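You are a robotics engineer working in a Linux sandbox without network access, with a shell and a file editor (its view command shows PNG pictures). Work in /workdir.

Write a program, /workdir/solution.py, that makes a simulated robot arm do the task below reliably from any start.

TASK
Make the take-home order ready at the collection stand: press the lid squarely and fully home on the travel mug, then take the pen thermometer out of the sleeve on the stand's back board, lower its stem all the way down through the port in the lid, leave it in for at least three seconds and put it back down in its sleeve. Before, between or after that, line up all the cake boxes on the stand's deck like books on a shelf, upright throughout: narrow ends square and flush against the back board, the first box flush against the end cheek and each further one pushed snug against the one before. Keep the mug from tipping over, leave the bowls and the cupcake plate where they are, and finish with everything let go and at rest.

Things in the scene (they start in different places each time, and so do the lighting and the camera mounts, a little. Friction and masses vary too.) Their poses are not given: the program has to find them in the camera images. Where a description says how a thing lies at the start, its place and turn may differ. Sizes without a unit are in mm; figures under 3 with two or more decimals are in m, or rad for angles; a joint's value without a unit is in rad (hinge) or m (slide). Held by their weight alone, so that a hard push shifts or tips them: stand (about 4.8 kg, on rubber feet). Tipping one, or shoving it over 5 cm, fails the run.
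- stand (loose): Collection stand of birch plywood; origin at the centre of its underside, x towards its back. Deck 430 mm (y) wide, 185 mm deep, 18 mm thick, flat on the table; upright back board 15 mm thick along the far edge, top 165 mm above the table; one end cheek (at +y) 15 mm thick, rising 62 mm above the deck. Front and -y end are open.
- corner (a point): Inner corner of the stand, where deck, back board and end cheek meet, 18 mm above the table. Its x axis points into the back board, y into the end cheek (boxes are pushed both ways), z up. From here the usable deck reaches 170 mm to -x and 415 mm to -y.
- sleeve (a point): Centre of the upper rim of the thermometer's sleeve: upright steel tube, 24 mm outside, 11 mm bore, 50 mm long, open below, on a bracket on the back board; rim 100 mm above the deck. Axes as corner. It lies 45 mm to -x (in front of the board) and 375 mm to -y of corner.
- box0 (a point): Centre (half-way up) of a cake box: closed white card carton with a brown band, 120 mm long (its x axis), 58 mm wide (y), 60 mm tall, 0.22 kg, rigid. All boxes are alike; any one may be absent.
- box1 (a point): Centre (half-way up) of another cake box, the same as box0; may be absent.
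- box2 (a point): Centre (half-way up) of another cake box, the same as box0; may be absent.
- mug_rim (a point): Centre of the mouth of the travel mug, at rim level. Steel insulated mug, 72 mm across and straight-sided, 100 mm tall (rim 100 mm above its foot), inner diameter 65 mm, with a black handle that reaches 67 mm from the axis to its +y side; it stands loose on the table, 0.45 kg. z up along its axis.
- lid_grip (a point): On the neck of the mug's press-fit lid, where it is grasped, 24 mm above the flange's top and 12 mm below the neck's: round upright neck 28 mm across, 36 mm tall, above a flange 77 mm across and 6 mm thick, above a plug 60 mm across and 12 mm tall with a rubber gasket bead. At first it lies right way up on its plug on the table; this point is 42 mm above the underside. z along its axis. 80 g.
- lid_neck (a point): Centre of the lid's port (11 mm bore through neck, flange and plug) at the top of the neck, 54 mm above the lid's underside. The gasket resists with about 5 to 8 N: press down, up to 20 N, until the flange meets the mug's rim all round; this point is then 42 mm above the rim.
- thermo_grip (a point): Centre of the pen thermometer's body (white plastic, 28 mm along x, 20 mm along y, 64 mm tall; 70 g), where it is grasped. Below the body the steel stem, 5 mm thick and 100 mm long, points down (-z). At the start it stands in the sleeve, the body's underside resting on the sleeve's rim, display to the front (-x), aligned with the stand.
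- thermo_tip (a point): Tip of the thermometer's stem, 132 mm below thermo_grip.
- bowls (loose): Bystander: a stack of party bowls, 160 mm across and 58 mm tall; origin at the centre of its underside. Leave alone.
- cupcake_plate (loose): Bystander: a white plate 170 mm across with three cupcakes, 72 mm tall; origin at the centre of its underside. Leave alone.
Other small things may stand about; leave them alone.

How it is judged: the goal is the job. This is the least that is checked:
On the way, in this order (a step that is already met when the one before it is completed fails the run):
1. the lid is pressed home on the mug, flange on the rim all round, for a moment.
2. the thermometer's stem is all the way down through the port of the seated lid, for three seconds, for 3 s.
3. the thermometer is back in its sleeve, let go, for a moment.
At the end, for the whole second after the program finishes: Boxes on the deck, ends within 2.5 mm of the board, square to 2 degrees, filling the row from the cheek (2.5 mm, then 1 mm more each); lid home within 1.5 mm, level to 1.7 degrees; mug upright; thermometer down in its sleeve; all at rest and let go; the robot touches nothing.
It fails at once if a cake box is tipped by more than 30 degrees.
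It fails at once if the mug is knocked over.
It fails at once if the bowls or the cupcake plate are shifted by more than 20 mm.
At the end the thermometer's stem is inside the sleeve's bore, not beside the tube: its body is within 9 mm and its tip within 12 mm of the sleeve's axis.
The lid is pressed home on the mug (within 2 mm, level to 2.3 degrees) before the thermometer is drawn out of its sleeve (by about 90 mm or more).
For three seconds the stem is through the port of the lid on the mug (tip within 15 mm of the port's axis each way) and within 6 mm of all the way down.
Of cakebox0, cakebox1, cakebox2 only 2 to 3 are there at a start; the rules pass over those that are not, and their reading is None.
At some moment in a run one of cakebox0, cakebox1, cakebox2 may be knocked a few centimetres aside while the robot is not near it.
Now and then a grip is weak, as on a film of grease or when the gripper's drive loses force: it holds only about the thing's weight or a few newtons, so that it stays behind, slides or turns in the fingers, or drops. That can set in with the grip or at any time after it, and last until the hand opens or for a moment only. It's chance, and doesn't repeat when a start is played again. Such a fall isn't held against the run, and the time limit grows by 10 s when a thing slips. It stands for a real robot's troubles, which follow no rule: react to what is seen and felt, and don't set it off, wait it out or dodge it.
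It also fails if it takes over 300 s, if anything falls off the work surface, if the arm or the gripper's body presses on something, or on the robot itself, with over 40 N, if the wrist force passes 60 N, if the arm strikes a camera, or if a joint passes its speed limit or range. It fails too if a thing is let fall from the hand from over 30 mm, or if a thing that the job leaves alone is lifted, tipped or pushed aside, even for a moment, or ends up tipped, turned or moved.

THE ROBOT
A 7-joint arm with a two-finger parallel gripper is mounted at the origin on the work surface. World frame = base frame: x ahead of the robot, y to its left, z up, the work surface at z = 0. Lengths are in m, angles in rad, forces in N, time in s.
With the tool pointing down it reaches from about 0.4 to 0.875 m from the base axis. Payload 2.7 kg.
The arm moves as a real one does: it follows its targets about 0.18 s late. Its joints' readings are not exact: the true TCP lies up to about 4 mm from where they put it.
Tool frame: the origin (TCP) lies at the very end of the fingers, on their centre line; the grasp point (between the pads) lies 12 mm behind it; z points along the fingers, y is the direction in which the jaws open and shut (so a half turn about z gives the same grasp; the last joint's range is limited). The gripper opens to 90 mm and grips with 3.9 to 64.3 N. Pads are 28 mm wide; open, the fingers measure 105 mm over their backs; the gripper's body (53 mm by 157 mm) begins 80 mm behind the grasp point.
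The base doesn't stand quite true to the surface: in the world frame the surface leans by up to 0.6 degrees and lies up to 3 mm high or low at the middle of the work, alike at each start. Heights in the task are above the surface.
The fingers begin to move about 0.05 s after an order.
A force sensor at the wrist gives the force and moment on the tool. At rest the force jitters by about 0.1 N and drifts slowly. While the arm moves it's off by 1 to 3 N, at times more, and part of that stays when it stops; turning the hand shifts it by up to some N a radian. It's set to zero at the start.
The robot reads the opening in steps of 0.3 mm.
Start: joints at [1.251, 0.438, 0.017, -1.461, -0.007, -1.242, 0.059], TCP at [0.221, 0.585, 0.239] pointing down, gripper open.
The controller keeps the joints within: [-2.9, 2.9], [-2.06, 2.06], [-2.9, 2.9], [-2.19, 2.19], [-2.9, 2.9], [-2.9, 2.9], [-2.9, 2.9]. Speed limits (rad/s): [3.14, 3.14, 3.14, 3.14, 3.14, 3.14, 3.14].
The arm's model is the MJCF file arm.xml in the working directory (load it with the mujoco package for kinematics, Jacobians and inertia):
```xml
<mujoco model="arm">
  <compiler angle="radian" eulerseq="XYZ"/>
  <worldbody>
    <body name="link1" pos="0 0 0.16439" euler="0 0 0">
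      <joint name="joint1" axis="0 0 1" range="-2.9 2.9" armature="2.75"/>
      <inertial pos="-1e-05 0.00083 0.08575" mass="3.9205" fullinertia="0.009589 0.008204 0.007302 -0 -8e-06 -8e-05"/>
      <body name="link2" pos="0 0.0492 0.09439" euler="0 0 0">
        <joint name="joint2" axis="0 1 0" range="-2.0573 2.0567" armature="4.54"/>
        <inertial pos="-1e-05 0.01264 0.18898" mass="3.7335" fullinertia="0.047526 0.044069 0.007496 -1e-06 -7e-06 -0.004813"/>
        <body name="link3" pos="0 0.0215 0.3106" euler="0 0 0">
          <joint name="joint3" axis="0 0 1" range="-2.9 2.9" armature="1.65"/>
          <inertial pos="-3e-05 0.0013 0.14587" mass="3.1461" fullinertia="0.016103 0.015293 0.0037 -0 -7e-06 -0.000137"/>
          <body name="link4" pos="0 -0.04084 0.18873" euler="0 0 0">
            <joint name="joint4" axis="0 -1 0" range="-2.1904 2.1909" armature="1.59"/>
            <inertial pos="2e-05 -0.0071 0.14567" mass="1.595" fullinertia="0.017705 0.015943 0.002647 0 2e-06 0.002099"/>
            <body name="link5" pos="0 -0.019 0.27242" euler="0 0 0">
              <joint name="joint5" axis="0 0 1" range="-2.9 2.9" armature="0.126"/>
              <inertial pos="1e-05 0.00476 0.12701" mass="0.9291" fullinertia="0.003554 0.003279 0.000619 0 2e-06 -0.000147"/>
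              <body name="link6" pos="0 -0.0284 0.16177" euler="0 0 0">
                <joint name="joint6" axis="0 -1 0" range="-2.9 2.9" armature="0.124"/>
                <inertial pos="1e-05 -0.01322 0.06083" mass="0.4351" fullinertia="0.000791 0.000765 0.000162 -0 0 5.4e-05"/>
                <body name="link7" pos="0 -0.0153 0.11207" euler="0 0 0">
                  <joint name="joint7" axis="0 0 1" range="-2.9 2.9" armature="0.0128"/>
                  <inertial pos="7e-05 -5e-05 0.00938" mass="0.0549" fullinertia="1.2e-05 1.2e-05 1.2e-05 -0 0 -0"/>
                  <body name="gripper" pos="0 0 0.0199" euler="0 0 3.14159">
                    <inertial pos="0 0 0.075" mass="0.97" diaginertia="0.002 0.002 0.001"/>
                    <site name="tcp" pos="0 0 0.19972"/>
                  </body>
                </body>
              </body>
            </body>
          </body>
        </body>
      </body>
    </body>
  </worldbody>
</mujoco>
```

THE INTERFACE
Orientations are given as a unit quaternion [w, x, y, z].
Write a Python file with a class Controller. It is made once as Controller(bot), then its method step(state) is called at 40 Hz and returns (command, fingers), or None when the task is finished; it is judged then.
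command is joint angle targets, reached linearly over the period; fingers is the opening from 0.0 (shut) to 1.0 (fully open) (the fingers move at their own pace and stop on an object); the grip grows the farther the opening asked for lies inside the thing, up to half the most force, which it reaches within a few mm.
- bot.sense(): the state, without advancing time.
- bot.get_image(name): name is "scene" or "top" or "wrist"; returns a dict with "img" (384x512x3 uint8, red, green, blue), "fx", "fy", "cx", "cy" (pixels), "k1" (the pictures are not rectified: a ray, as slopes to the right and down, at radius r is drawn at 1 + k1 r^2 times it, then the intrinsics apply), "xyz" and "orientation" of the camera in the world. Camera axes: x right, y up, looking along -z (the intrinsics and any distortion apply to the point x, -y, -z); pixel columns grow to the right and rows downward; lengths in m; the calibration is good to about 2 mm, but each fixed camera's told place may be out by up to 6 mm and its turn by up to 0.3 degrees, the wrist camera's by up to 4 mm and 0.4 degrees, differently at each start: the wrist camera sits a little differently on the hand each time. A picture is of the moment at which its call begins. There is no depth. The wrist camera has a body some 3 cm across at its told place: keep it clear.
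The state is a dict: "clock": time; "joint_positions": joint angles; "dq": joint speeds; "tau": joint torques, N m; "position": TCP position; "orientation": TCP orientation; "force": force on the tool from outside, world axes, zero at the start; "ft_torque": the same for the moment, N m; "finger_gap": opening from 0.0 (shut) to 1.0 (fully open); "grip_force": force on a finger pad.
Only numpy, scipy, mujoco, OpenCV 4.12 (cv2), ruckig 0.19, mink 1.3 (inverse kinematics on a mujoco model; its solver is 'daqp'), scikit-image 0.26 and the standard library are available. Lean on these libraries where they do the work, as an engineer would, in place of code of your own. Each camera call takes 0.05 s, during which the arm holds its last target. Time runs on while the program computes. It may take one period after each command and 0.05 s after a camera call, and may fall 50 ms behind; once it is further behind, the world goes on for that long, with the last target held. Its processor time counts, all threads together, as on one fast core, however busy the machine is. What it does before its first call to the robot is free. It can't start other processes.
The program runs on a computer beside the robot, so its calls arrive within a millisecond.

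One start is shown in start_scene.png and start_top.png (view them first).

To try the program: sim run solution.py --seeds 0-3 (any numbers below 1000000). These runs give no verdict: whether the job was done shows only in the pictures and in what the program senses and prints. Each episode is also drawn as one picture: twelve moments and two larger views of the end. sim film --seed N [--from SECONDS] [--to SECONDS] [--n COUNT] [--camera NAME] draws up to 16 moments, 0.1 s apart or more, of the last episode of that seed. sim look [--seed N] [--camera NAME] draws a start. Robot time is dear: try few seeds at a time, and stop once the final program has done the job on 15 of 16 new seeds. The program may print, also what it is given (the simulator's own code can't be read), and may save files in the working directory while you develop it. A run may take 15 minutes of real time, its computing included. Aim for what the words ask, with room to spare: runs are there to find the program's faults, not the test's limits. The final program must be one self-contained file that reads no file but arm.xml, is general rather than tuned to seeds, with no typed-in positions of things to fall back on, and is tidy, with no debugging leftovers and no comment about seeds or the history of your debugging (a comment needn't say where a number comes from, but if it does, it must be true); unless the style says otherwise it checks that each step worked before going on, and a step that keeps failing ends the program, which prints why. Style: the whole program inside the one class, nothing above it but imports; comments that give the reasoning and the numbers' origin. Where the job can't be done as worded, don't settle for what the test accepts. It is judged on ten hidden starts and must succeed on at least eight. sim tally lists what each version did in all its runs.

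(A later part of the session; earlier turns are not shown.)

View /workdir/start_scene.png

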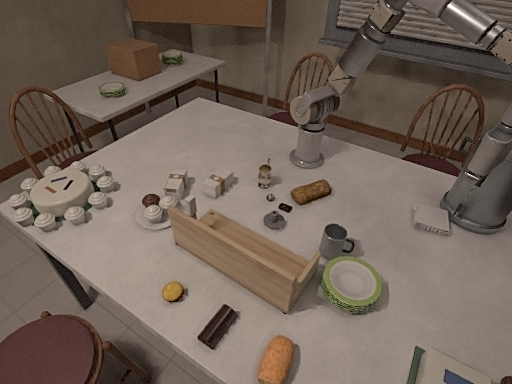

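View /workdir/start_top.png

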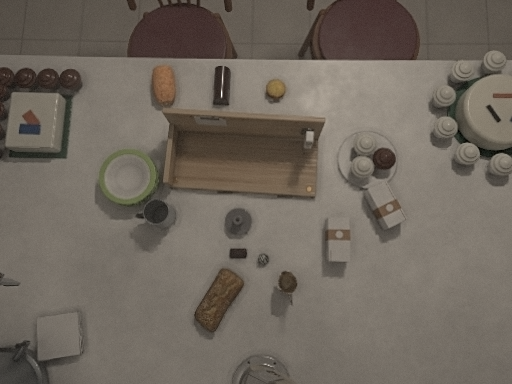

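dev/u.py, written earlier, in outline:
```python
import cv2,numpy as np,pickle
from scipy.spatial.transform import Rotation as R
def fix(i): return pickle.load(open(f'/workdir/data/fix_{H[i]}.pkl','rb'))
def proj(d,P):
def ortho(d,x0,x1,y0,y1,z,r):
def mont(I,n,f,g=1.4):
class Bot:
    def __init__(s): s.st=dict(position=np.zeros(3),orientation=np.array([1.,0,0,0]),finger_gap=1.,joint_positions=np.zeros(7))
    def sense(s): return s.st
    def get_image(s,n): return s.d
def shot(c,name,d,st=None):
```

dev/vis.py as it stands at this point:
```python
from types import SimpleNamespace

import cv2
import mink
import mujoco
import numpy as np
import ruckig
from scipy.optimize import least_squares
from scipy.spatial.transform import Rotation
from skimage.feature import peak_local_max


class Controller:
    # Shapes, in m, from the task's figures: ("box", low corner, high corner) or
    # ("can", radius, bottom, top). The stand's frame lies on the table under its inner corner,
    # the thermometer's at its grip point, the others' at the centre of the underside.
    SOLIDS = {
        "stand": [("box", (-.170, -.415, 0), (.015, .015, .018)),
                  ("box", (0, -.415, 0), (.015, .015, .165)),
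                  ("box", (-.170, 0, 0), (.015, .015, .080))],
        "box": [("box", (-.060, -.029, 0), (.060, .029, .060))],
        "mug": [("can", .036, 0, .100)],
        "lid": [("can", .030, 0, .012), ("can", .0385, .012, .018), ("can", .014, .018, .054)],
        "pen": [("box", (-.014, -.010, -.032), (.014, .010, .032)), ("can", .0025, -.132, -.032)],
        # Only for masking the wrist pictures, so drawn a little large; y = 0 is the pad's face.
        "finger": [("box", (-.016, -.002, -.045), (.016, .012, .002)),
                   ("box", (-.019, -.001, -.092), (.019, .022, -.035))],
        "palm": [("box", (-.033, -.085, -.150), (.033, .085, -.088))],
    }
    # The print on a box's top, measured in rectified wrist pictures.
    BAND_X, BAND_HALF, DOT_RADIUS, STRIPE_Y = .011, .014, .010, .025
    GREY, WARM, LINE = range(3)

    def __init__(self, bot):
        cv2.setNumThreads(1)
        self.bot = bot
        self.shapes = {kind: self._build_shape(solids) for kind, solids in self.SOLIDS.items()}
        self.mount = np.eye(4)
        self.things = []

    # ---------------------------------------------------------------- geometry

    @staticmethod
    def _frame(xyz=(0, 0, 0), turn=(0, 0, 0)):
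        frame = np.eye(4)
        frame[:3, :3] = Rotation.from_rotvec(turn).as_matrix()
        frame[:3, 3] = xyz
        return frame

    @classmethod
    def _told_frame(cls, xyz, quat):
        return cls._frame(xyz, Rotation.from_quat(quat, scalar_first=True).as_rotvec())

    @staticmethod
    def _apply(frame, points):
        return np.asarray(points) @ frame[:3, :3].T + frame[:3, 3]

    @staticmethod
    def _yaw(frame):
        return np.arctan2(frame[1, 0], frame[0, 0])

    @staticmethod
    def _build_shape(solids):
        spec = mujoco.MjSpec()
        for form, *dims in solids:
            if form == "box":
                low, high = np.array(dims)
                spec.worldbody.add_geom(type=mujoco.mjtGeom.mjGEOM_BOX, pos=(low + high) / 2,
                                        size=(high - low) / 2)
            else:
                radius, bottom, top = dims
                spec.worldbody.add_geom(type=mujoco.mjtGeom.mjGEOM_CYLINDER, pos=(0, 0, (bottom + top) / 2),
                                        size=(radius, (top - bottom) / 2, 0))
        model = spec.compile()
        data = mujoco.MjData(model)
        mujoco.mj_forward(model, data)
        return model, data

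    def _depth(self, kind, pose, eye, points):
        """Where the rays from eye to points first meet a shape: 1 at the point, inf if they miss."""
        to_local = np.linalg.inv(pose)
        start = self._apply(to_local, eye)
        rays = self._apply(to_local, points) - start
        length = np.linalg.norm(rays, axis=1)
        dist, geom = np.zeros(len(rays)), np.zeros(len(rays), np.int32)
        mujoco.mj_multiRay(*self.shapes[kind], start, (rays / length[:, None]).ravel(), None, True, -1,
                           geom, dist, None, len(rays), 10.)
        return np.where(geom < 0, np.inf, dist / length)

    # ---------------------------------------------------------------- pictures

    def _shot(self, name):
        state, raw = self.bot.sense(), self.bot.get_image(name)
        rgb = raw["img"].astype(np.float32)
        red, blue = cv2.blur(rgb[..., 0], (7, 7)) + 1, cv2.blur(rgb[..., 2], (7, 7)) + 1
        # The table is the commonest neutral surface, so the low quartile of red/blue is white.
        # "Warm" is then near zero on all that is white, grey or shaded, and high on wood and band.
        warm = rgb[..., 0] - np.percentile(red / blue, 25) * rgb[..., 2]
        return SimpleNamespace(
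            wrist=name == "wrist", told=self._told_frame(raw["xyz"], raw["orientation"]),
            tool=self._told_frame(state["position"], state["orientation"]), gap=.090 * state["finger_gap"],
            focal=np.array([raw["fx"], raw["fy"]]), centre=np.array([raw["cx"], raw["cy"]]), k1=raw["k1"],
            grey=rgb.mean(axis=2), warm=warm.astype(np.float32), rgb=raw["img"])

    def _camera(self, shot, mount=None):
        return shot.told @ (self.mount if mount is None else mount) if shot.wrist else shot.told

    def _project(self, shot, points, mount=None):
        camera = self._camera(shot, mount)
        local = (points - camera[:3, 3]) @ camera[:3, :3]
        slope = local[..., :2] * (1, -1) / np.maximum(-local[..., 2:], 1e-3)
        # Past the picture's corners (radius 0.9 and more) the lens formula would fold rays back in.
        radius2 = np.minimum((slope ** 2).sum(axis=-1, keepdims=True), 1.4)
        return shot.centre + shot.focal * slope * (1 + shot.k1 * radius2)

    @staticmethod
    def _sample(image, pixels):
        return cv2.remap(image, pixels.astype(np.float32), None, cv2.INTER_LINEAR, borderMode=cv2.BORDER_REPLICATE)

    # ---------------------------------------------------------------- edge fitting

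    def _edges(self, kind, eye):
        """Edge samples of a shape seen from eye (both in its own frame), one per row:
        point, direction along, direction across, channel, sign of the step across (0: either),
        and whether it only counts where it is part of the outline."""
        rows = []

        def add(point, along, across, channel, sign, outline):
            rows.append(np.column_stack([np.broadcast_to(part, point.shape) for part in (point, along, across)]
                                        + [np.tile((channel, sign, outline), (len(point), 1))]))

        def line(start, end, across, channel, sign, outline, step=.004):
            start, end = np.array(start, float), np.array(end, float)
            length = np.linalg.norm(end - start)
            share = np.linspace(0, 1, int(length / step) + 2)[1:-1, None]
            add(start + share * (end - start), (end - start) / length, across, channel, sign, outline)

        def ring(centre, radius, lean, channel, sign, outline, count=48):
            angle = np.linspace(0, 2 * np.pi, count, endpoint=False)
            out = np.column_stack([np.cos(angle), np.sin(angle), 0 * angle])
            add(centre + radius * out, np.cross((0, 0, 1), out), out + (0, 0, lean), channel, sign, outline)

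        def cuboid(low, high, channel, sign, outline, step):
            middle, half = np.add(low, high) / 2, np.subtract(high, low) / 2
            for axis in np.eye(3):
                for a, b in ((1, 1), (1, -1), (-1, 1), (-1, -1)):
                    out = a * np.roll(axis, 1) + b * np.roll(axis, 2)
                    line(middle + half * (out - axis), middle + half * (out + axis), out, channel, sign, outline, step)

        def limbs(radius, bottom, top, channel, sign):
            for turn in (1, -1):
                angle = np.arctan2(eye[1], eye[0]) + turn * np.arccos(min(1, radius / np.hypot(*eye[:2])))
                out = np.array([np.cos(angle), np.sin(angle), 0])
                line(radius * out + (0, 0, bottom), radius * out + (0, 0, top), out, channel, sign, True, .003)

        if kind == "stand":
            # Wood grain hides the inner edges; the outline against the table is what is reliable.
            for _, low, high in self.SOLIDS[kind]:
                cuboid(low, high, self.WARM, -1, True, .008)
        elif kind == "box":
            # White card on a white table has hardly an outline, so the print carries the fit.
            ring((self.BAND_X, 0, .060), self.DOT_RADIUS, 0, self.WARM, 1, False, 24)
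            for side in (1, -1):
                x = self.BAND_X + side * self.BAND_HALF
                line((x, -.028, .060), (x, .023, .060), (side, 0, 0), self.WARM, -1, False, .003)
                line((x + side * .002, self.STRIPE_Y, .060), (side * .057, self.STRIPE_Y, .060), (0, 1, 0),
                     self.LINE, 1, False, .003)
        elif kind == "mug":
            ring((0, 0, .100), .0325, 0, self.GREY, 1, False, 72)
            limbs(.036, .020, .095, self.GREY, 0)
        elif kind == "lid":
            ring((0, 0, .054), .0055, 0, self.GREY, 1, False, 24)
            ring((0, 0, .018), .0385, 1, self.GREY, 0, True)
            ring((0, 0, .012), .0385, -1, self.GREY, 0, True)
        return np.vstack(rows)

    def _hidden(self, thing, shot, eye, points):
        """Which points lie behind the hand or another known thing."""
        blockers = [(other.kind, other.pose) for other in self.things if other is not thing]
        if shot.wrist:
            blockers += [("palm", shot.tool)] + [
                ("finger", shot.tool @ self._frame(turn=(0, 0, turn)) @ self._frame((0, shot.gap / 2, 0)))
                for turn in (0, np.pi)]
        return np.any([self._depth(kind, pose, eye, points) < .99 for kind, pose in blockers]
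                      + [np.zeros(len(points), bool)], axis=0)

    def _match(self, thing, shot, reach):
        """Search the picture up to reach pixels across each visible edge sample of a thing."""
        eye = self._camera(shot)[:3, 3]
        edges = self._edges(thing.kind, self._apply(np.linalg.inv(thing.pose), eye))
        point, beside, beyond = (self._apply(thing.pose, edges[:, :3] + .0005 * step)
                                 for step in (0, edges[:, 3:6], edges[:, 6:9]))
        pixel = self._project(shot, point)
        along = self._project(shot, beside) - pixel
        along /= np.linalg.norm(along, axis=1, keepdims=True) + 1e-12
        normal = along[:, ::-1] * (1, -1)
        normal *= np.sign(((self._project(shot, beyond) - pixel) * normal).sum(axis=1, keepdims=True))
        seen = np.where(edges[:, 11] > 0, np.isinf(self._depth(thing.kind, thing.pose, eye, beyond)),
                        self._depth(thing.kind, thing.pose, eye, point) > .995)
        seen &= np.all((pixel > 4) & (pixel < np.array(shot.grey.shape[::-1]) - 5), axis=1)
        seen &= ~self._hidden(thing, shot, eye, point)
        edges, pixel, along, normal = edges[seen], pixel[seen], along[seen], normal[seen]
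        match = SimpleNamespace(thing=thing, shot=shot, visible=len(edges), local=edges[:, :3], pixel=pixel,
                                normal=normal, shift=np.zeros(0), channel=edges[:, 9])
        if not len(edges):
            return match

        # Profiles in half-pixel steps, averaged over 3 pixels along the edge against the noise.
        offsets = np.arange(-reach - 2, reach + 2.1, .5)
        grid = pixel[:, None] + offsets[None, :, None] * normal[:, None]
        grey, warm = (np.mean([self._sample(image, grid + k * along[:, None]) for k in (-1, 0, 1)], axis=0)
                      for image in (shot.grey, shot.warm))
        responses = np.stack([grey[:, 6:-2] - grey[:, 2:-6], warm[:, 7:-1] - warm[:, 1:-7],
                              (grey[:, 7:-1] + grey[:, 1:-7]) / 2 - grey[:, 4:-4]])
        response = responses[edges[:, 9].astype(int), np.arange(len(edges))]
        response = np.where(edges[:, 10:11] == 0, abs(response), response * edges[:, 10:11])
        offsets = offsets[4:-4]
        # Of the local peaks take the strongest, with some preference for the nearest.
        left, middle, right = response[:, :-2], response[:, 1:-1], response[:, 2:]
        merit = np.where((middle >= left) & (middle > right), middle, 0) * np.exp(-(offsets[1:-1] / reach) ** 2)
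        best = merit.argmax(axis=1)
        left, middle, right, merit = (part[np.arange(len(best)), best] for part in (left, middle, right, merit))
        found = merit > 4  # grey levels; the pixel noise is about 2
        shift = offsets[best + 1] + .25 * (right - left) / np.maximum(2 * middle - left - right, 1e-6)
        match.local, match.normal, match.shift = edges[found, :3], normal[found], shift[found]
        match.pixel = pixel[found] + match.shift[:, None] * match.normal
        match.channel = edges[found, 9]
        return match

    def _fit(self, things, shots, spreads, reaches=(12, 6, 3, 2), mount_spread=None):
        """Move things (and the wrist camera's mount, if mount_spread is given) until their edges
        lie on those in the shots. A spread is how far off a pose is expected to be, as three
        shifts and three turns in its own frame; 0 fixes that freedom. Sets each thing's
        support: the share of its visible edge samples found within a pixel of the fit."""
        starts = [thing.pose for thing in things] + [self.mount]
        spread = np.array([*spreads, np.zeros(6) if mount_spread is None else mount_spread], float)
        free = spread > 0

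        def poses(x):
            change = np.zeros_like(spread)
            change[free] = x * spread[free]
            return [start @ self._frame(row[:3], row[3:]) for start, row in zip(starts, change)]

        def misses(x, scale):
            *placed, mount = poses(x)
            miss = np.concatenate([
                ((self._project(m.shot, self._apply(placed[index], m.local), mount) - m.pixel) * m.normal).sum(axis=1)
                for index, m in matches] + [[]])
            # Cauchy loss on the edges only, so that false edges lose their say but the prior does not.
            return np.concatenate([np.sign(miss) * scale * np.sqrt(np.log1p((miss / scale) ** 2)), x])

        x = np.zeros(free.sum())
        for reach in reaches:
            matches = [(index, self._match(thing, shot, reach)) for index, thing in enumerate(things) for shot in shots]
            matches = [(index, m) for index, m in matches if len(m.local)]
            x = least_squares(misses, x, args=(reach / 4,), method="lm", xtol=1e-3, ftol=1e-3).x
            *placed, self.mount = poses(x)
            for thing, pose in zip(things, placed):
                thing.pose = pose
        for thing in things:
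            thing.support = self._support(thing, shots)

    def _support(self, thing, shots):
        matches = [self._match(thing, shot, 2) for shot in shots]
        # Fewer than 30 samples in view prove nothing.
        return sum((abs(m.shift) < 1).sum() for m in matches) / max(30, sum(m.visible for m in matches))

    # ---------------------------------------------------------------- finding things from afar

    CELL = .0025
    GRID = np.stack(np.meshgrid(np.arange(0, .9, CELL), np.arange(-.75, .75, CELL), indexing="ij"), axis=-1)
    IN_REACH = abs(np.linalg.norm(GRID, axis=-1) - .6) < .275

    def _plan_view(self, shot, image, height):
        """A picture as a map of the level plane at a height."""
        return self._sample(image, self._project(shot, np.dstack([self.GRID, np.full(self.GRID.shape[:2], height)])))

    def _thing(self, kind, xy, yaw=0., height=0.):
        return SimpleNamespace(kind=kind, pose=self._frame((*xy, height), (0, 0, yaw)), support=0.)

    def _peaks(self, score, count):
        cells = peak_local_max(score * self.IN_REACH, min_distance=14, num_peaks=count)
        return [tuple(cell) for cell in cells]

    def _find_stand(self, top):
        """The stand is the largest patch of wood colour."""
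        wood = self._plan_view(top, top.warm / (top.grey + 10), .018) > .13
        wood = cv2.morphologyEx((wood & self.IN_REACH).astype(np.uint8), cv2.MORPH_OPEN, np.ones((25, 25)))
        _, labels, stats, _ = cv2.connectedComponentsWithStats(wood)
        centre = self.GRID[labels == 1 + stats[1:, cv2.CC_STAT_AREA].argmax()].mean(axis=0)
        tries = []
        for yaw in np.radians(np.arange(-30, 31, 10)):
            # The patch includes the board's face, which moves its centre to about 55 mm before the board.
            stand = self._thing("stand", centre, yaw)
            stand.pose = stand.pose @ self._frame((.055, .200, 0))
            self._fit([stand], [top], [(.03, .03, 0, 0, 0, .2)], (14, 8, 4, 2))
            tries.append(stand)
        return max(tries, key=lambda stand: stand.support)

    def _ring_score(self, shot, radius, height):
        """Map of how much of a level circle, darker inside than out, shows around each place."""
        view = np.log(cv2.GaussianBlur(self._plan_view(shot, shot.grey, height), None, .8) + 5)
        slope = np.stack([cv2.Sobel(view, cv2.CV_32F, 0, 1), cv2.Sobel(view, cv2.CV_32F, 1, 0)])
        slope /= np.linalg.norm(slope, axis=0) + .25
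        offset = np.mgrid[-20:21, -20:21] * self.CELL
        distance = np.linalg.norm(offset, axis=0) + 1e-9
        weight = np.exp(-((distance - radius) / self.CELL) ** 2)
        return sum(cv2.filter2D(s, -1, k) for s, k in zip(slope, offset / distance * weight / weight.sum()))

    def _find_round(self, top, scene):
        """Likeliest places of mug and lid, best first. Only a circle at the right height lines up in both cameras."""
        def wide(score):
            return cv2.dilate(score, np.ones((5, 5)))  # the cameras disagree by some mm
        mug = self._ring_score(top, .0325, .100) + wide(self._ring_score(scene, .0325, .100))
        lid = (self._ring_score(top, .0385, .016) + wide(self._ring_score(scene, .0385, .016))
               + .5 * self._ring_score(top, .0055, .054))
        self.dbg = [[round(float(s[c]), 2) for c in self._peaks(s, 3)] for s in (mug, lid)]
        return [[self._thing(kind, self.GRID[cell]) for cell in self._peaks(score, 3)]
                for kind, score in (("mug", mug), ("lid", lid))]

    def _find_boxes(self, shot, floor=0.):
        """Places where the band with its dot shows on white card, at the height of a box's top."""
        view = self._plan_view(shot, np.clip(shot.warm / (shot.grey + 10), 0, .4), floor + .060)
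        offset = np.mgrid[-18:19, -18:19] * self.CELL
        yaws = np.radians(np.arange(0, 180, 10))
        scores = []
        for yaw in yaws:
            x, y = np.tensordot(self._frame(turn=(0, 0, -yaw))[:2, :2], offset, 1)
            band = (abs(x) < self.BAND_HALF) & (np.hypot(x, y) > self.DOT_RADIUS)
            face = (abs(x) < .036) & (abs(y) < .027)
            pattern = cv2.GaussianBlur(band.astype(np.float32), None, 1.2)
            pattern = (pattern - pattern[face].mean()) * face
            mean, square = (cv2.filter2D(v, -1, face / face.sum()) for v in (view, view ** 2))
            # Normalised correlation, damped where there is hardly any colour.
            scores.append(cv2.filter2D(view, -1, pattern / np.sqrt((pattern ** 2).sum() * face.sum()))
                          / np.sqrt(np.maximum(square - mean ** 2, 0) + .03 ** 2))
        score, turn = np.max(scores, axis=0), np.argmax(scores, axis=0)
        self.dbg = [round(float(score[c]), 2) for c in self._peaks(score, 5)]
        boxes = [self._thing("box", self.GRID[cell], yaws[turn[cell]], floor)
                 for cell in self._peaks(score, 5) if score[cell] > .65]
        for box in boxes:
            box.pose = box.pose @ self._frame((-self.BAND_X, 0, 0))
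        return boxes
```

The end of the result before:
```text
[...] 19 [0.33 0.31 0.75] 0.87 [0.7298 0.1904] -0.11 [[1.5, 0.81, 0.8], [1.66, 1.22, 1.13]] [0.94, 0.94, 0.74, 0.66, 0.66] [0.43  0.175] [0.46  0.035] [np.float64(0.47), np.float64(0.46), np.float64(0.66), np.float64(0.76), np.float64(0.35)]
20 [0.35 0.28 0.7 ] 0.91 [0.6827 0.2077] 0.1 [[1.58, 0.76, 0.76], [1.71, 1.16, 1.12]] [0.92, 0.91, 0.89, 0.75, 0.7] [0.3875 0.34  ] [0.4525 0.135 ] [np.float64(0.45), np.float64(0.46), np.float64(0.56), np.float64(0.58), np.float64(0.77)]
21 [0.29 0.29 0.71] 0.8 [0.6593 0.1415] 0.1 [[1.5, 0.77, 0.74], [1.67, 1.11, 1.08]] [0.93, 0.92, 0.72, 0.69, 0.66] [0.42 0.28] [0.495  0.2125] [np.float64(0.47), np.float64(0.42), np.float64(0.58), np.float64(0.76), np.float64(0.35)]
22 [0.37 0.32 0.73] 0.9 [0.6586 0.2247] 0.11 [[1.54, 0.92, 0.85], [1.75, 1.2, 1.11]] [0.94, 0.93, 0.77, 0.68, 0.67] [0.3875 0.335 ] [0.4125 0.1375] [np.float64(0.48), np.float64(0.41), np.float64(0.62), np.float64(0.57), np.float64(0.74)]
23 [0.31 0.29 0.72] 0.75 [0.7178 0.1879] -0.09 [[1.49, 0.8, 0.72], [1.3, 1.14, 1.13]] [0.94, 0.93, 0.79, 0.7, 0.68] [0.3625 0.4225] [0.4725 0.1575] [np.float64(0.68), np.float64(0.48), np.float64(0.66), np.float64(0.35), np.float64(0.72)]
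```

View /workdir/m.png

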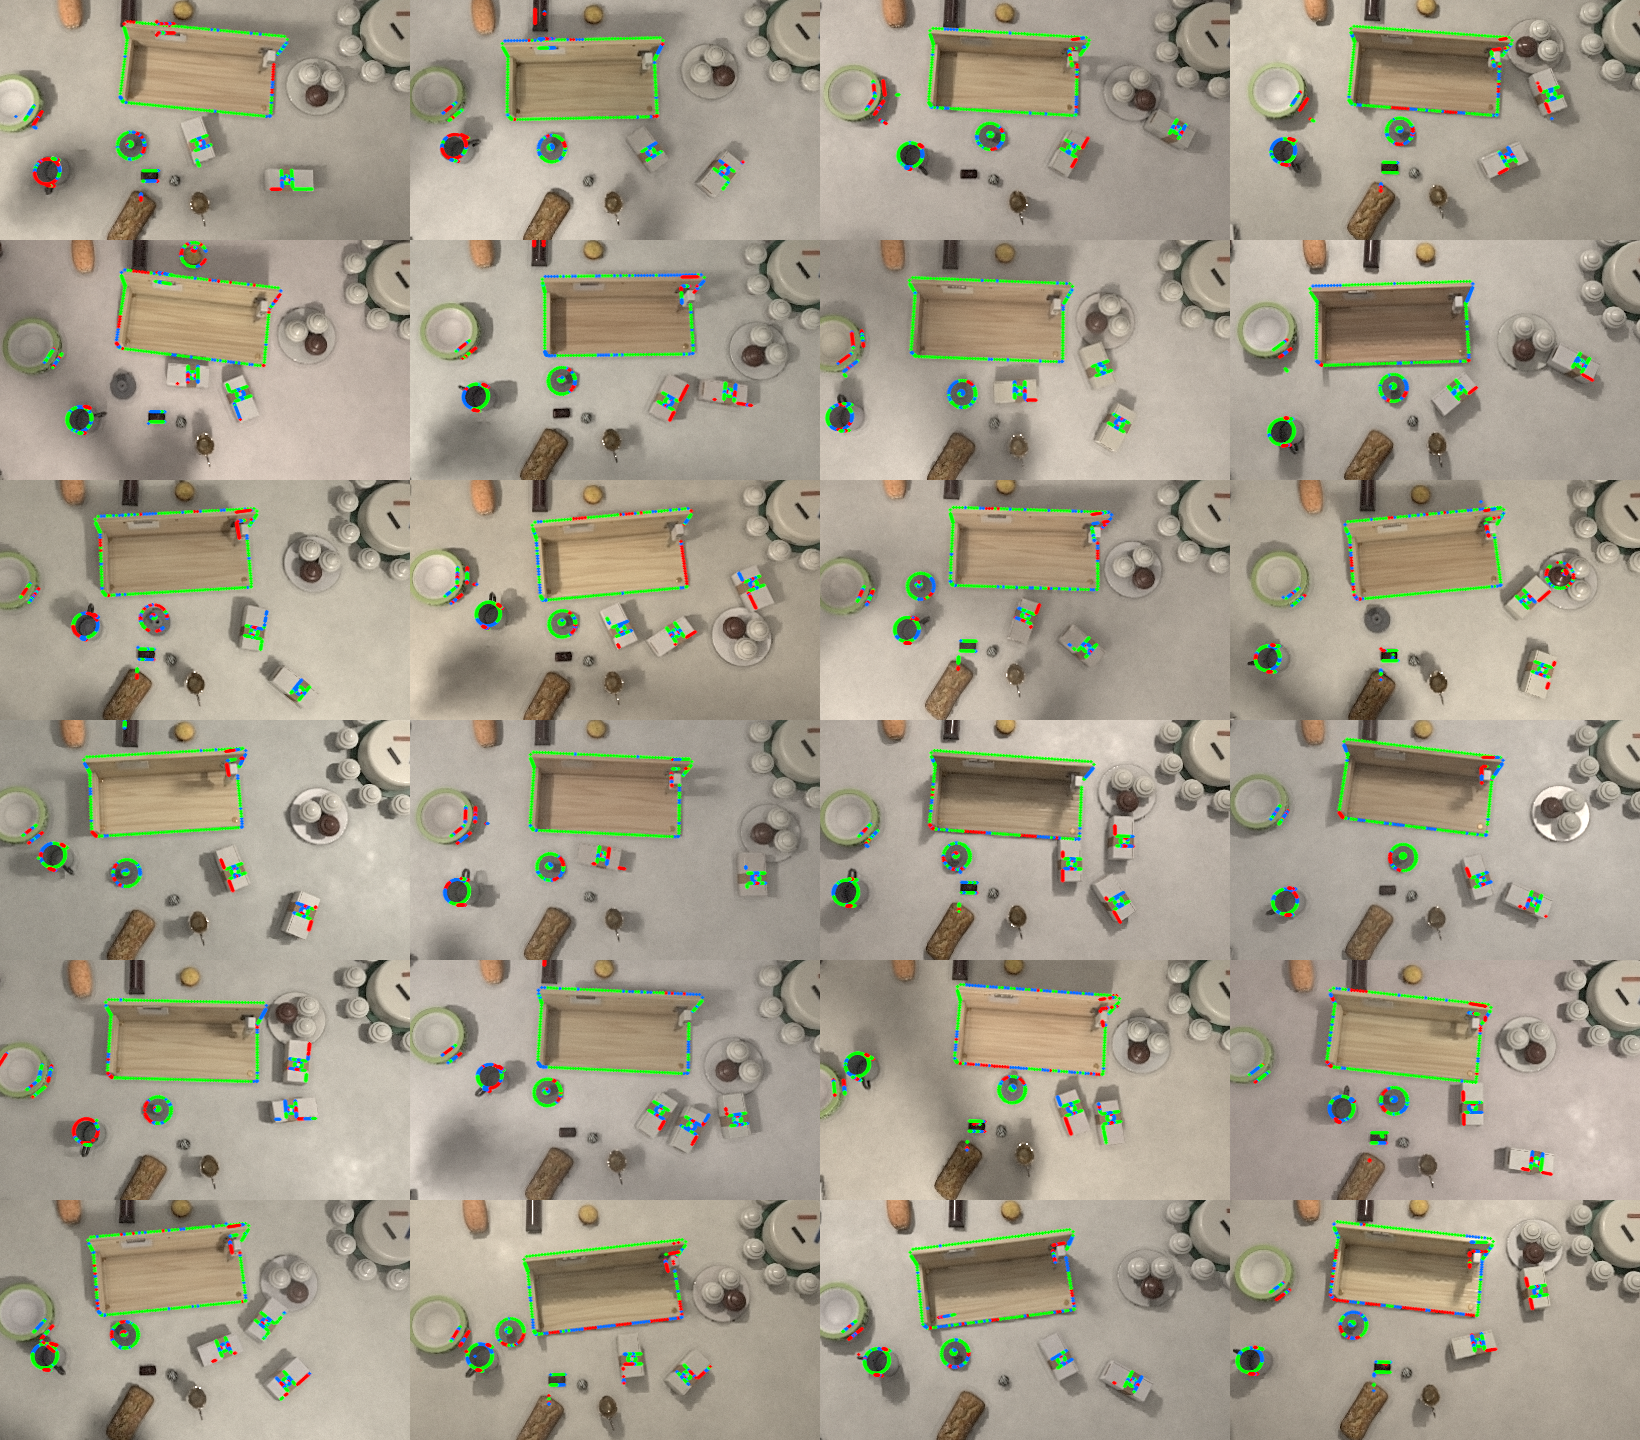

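```bash
cd /workdir/dev; python - <<'E'
s=open('vis.py').read()
s=s.replace("""               + .5 * self._ring_score(top, .0055, .054))
""","""               + .5 * self._ring_score(top, .0055, .054))
        # Round cakes score too, but they are coloured and the lid is grey.
        lid -= 3 * cv2.blur(self._plan_view(top, abs(top.warm) / (top.grey + 10), .018), (21, 21))
""").replace("> .65]","> .84]")
open('vis.py','w').write(s)
E
cat > t1b.py <<'E'
from u import *; from vis import Controller; import time
for i in range(24):
    c=Controller(Bot()); F=fix(i); top=shot(c,'top',F['top']); sc=shot(c,'scene',F['scene'])
    m,l=c._find_round(top,sc); print(i,c.dbg,l[0].pose[:2,3])
E
OMP_NUM_THREADS=1 python t1b.py
cat > t2.py <<'E'
from u import *; from vis import Controller; import time
for i in range(2):
    c=Controller(Bot()); F=fix(i); top=shot(c,'top',F['top']); sc=shot(c,'scene',F['scene'])
    st=c._find_stand(top); m,l=c._find_round(top,sc); b=c._find_boxes(top); m=m[0]; l=l[0]
    D,_=pickle.load(open(f'../data/sw_{H[i]}.pkl','rb'))
    S=[shot(c,'wrist',d[1],d[0]) for d in D]
    c.things=[st,m,l]+b
    t=time.process_time()
    up=(.006,.006,.003,0,0,0)
    c._fit([st,m,l],S,[(.006,.006,.003,.01,.01,.02),up,up],(20,12,6,3,2),(.003,)*3+(.005,)*3)
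    print(time.process_time()-t,c.mount[:3,3],R.from_matrix(c.mount[:3,:3]).as_rotvec())
    for x in b:
        p=x.pose; r=[]
        for q in (p,p@c._frame((2*c.BAND_X,0,0),(0,0,np.pi))):
            x.pose=q; c._fit([x],S,[(.006,.006,.003,0,0,.1)],(10,6,3,2)); r.append((x.support,x.pose))
        print([k[0] for k in r]); x.pose=max(r,key=lambda k:k[0])[1]
    for x in c.things:
        print(x.kind,round(x.support,2),x.pose[:3,3],R.from_matrix(x.pose[:3,:3]).as_rotvec())
        p=x.pose
        for k,s in enumerate(S):
            if c._match(x,s,2).visible>40:
                c._fit([x],[s],[(.003,.003,0,0,0,.01*(x.kind in('box','stand')))],(3,2)); print('    ',k,round(x.support,2),((x.pose-p)[:3,3]*1000).round(2),round(np.degrees(c._yaw(x.pose)-c._yaw(p)),2)); x.pose=p
    if i==0: I=[]
    I+=[draw(c,s,c.things,1) for s in S]
mont(I,4,'../m.png',1.2)
E
OMP_NUM_THREADS=1 python t2.py
```

View /workdir/m.png

```text
0 [[1.24, 0.88, 0.86], [1.43, 0.93, 0.83]] [0.44   0.1275]
1 [[1.39, 0.88, 0.88], [1.38, 0.9, 0.83]] [0.4275 0.115 ]
2 [[1.66, 0.93, 0.73], [1.69, 0.93, 0.86]] [0.4675 0.015 ]
3 [[1.62, 0.94, 0.72], [1.34, 0.99, 0.84]] [0.4575 0.0425]
4 [[1.63, 0.81, 0.79], [0.9, 0.89, 0.83]] [0.4525 0.18  ]
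5 [[1.62, 0.86, 0.77], [1.63, 0.92, 0.87]] [0.4425 0.0725]
6 [[1.47, 0.73, 0.71], [1.4, 1.02, 0.8]] [0.415  0.0925]
7 [[1.66, 0.75, 0.75], [1.62, 1.1, 0.95]] [0.4275 0.0575]
8 [[1.51, 0.84, 0.78], [1.18, 0.85, 0.8]] [0.455  0.0525]
9 [[1.59, 0.86, 0.78], [1.46, 0.86, 0.77]] [0.4525 0.0775]
10 [[1.63, 0.84, 0.78], [1.39, 0.84, 0.81]] [0.5225 0.2175]
11 [[1.55, 0.84, 0.78], [1.08, 0.81, 0.76]] [0.4475 0.105 ]
12 [[1.44, 0.89, 0.85], [1.4, 0.99, 0.85]] [0.4125 0.1425]
13 [[1.51, 0.77, 0.75], [1.63, 1.03, 0.84]] [0.4275 0.1175]
14 [[1.65, 0.81, 0.72], [1.44, 0.75, 0.74]] [0.4375 0.115 ]
15 [[1.55, 0.77, 0.75], [1.59, 0.89, 0.81]] [0.445  0.0325]
16 [[1.24, 0.83, 0.79], [1.26, 0.85, 0.81]] [0.4325 0.0725]
17 [[1.49, 0.88, 0.86], [1.45, 0.83, 0.81]] [0.4575 0.14  ]
18 [[1.61, 0.84, 0.68], [1.1, 0.77, 0.75]] [ 0.46  -0.025]
19 [[1.5, 0.81, 0.8], [1.58, 0.95, 0.95]] [0.46  0.035]
20 [[1.58, 0.76, 0.76], [1.55, 0.8, 0.77]] [0.4525 0.135 ]
21 [[1.5, 0.77, 0.74], [1.61, 0.92, 0.88]] [0.495  0.2125]
22 [[1.54, 0.92, 0.85], [1.59, 0.81, 0.77]] [0.4125 0.1375]
23 [[1.49, 0.8, 0.72], [1.19, 0.78, 0.75]] [0.4725 0.1575]
0.7491764449999998 [-0.0008  0.0025  0.0033] [-0.0009 -0.0031  0.0018]
[np.float64(0.3), np.float64(0.6666666666666666)]
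[np.float64(0.6045627376425855), np.float64(0.8404907975460123)]
stand 0.75 [ 0.736   0.1209 -0.0006] [-0.0024 -0.0076 -0.1047]
     0 1.0 [ 0.15 -0.02  0.  ] 0.09
     1 0.92 [-0.17  1.55 -0.01] 0.2
     2 0.91 [-0.05  0.3  -0.  ] 0.06
     3 1.0 [0.32 0.11 0.  ] -0.15
     4 0.88 [ 0.11 -0.34  0.  ] -0.01
     5 0.38 [ 0.11 -0.4   0.  ] -0.02
     6 0.89 [-0.37 -0.76 -0.  ] 0.09
     7 0.98 [-0.45  0.2  -0.  ] 0.04
     8 0.96 [-0.26  0.02 -0.  ] -0.02
     9 0.97 [-0.83  0.29 -0.01] -0.0
mug 0.95 [0.3668 0.3359 0.0001] [0. 0. 0.]
     0 0.95 [-0.   -0.01  0.  ] 0.0
lid 0.8 [ 0.4385  0.1272 -0.0021] [0. 0. 0.]
     0 0.91 [-0.51 -0.14  0.  ] 0.0
     1 0.83 [-0.18  0.35  0.  ] 0.0
     2 0.77 [ 0.42 -0.28  0.  ] 0.0
     7 0.88 [-0.32 -0.02  0.  ] 0.0
     8 0.74 [ 0.99 -0.54  0.  ] 0.0
box 0.67 [ 0.3438 -0.2915 -0.0005] [-0.     -0.     -1.5897]
box 0.84 [ 0.4483 -0.0631 -0.0011] [-0.     -0.     -2.8156]
     1 0.72 [-0.6  -0.15  0.  ] -0.04
     2 1.0 [-0.24 -0.65  0.  ] -0.03
     8 1.0 [0.11 0.65 0.  ] -0.09
0.9169566429999998 [0.0032 0.002  0.0039] [-0.0014 -0.0005  0.0025]
[np.float64(0.38596491228070173), np.float64(0.9655172413793104)]
[np.float64(0.325), np.float64(0.26153846153846155)]
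stand 0.92 [ 0.6959  0.2121 -0.0017] [-0.0038 -0.0033  0.0031]
     0 0.93 [-0.41  0.77 -0.  ] 0.09
     1 1.0 [-0.55 -0.   -0.  ] 0.13
     2 0.94 [ 0.23 -0.22  0.  ] -0.02
     3 0.95 [0.28 0.06 0.  ] -0.1
     4 0.95 [ 0.05 -0.93  0.  ] 0.02
     5 0.95 [-0.32 -0.73  0.  ] 0.01
     6 1.0 [-0.73 -0.38 -0.  ] 0.14
     7 0.98 [0.19 0.07 0.  ] -0.15
     8 1.0 [ 0.31 -0.01  0.  ] -0.09
mug 0.93 [0.4309 0.3684 0.0005] [0. 0. 0.]
     0 0.93 [-0. -0.  0.] 0.0
lid 0.78 [ 0.4345  0.1094 -0.0021] [0. 0. 0.]
     0 0.81 [-0.55 -0.24  0.  ] 0.0
     1 0.86 [0.03 0.18 0.  ] 0.0
     2 0.78 [ 0.18 -0.59  0.  ] 0.0
     7 0.88 [-0.46 -0.14  0.  ] 0.0
     8 0.81 [ 0.79 -0.07  0.  ] 0.0
box 0.97 [ 0.424  -0.1695 -0.0006] [-0.     -0.     -2.5408]
     2 1.0 [ 0.05 -0.17  0.  ] -0.16
     9 1.0 [ 0.04 -0.11  0.  ] -0.14
box 0.26 [ 0.3506 -0.3701  0.0014] [0.     0.     2.3921]
     9 0.3 [-0.32  0.24  0.  ] -0.03
```

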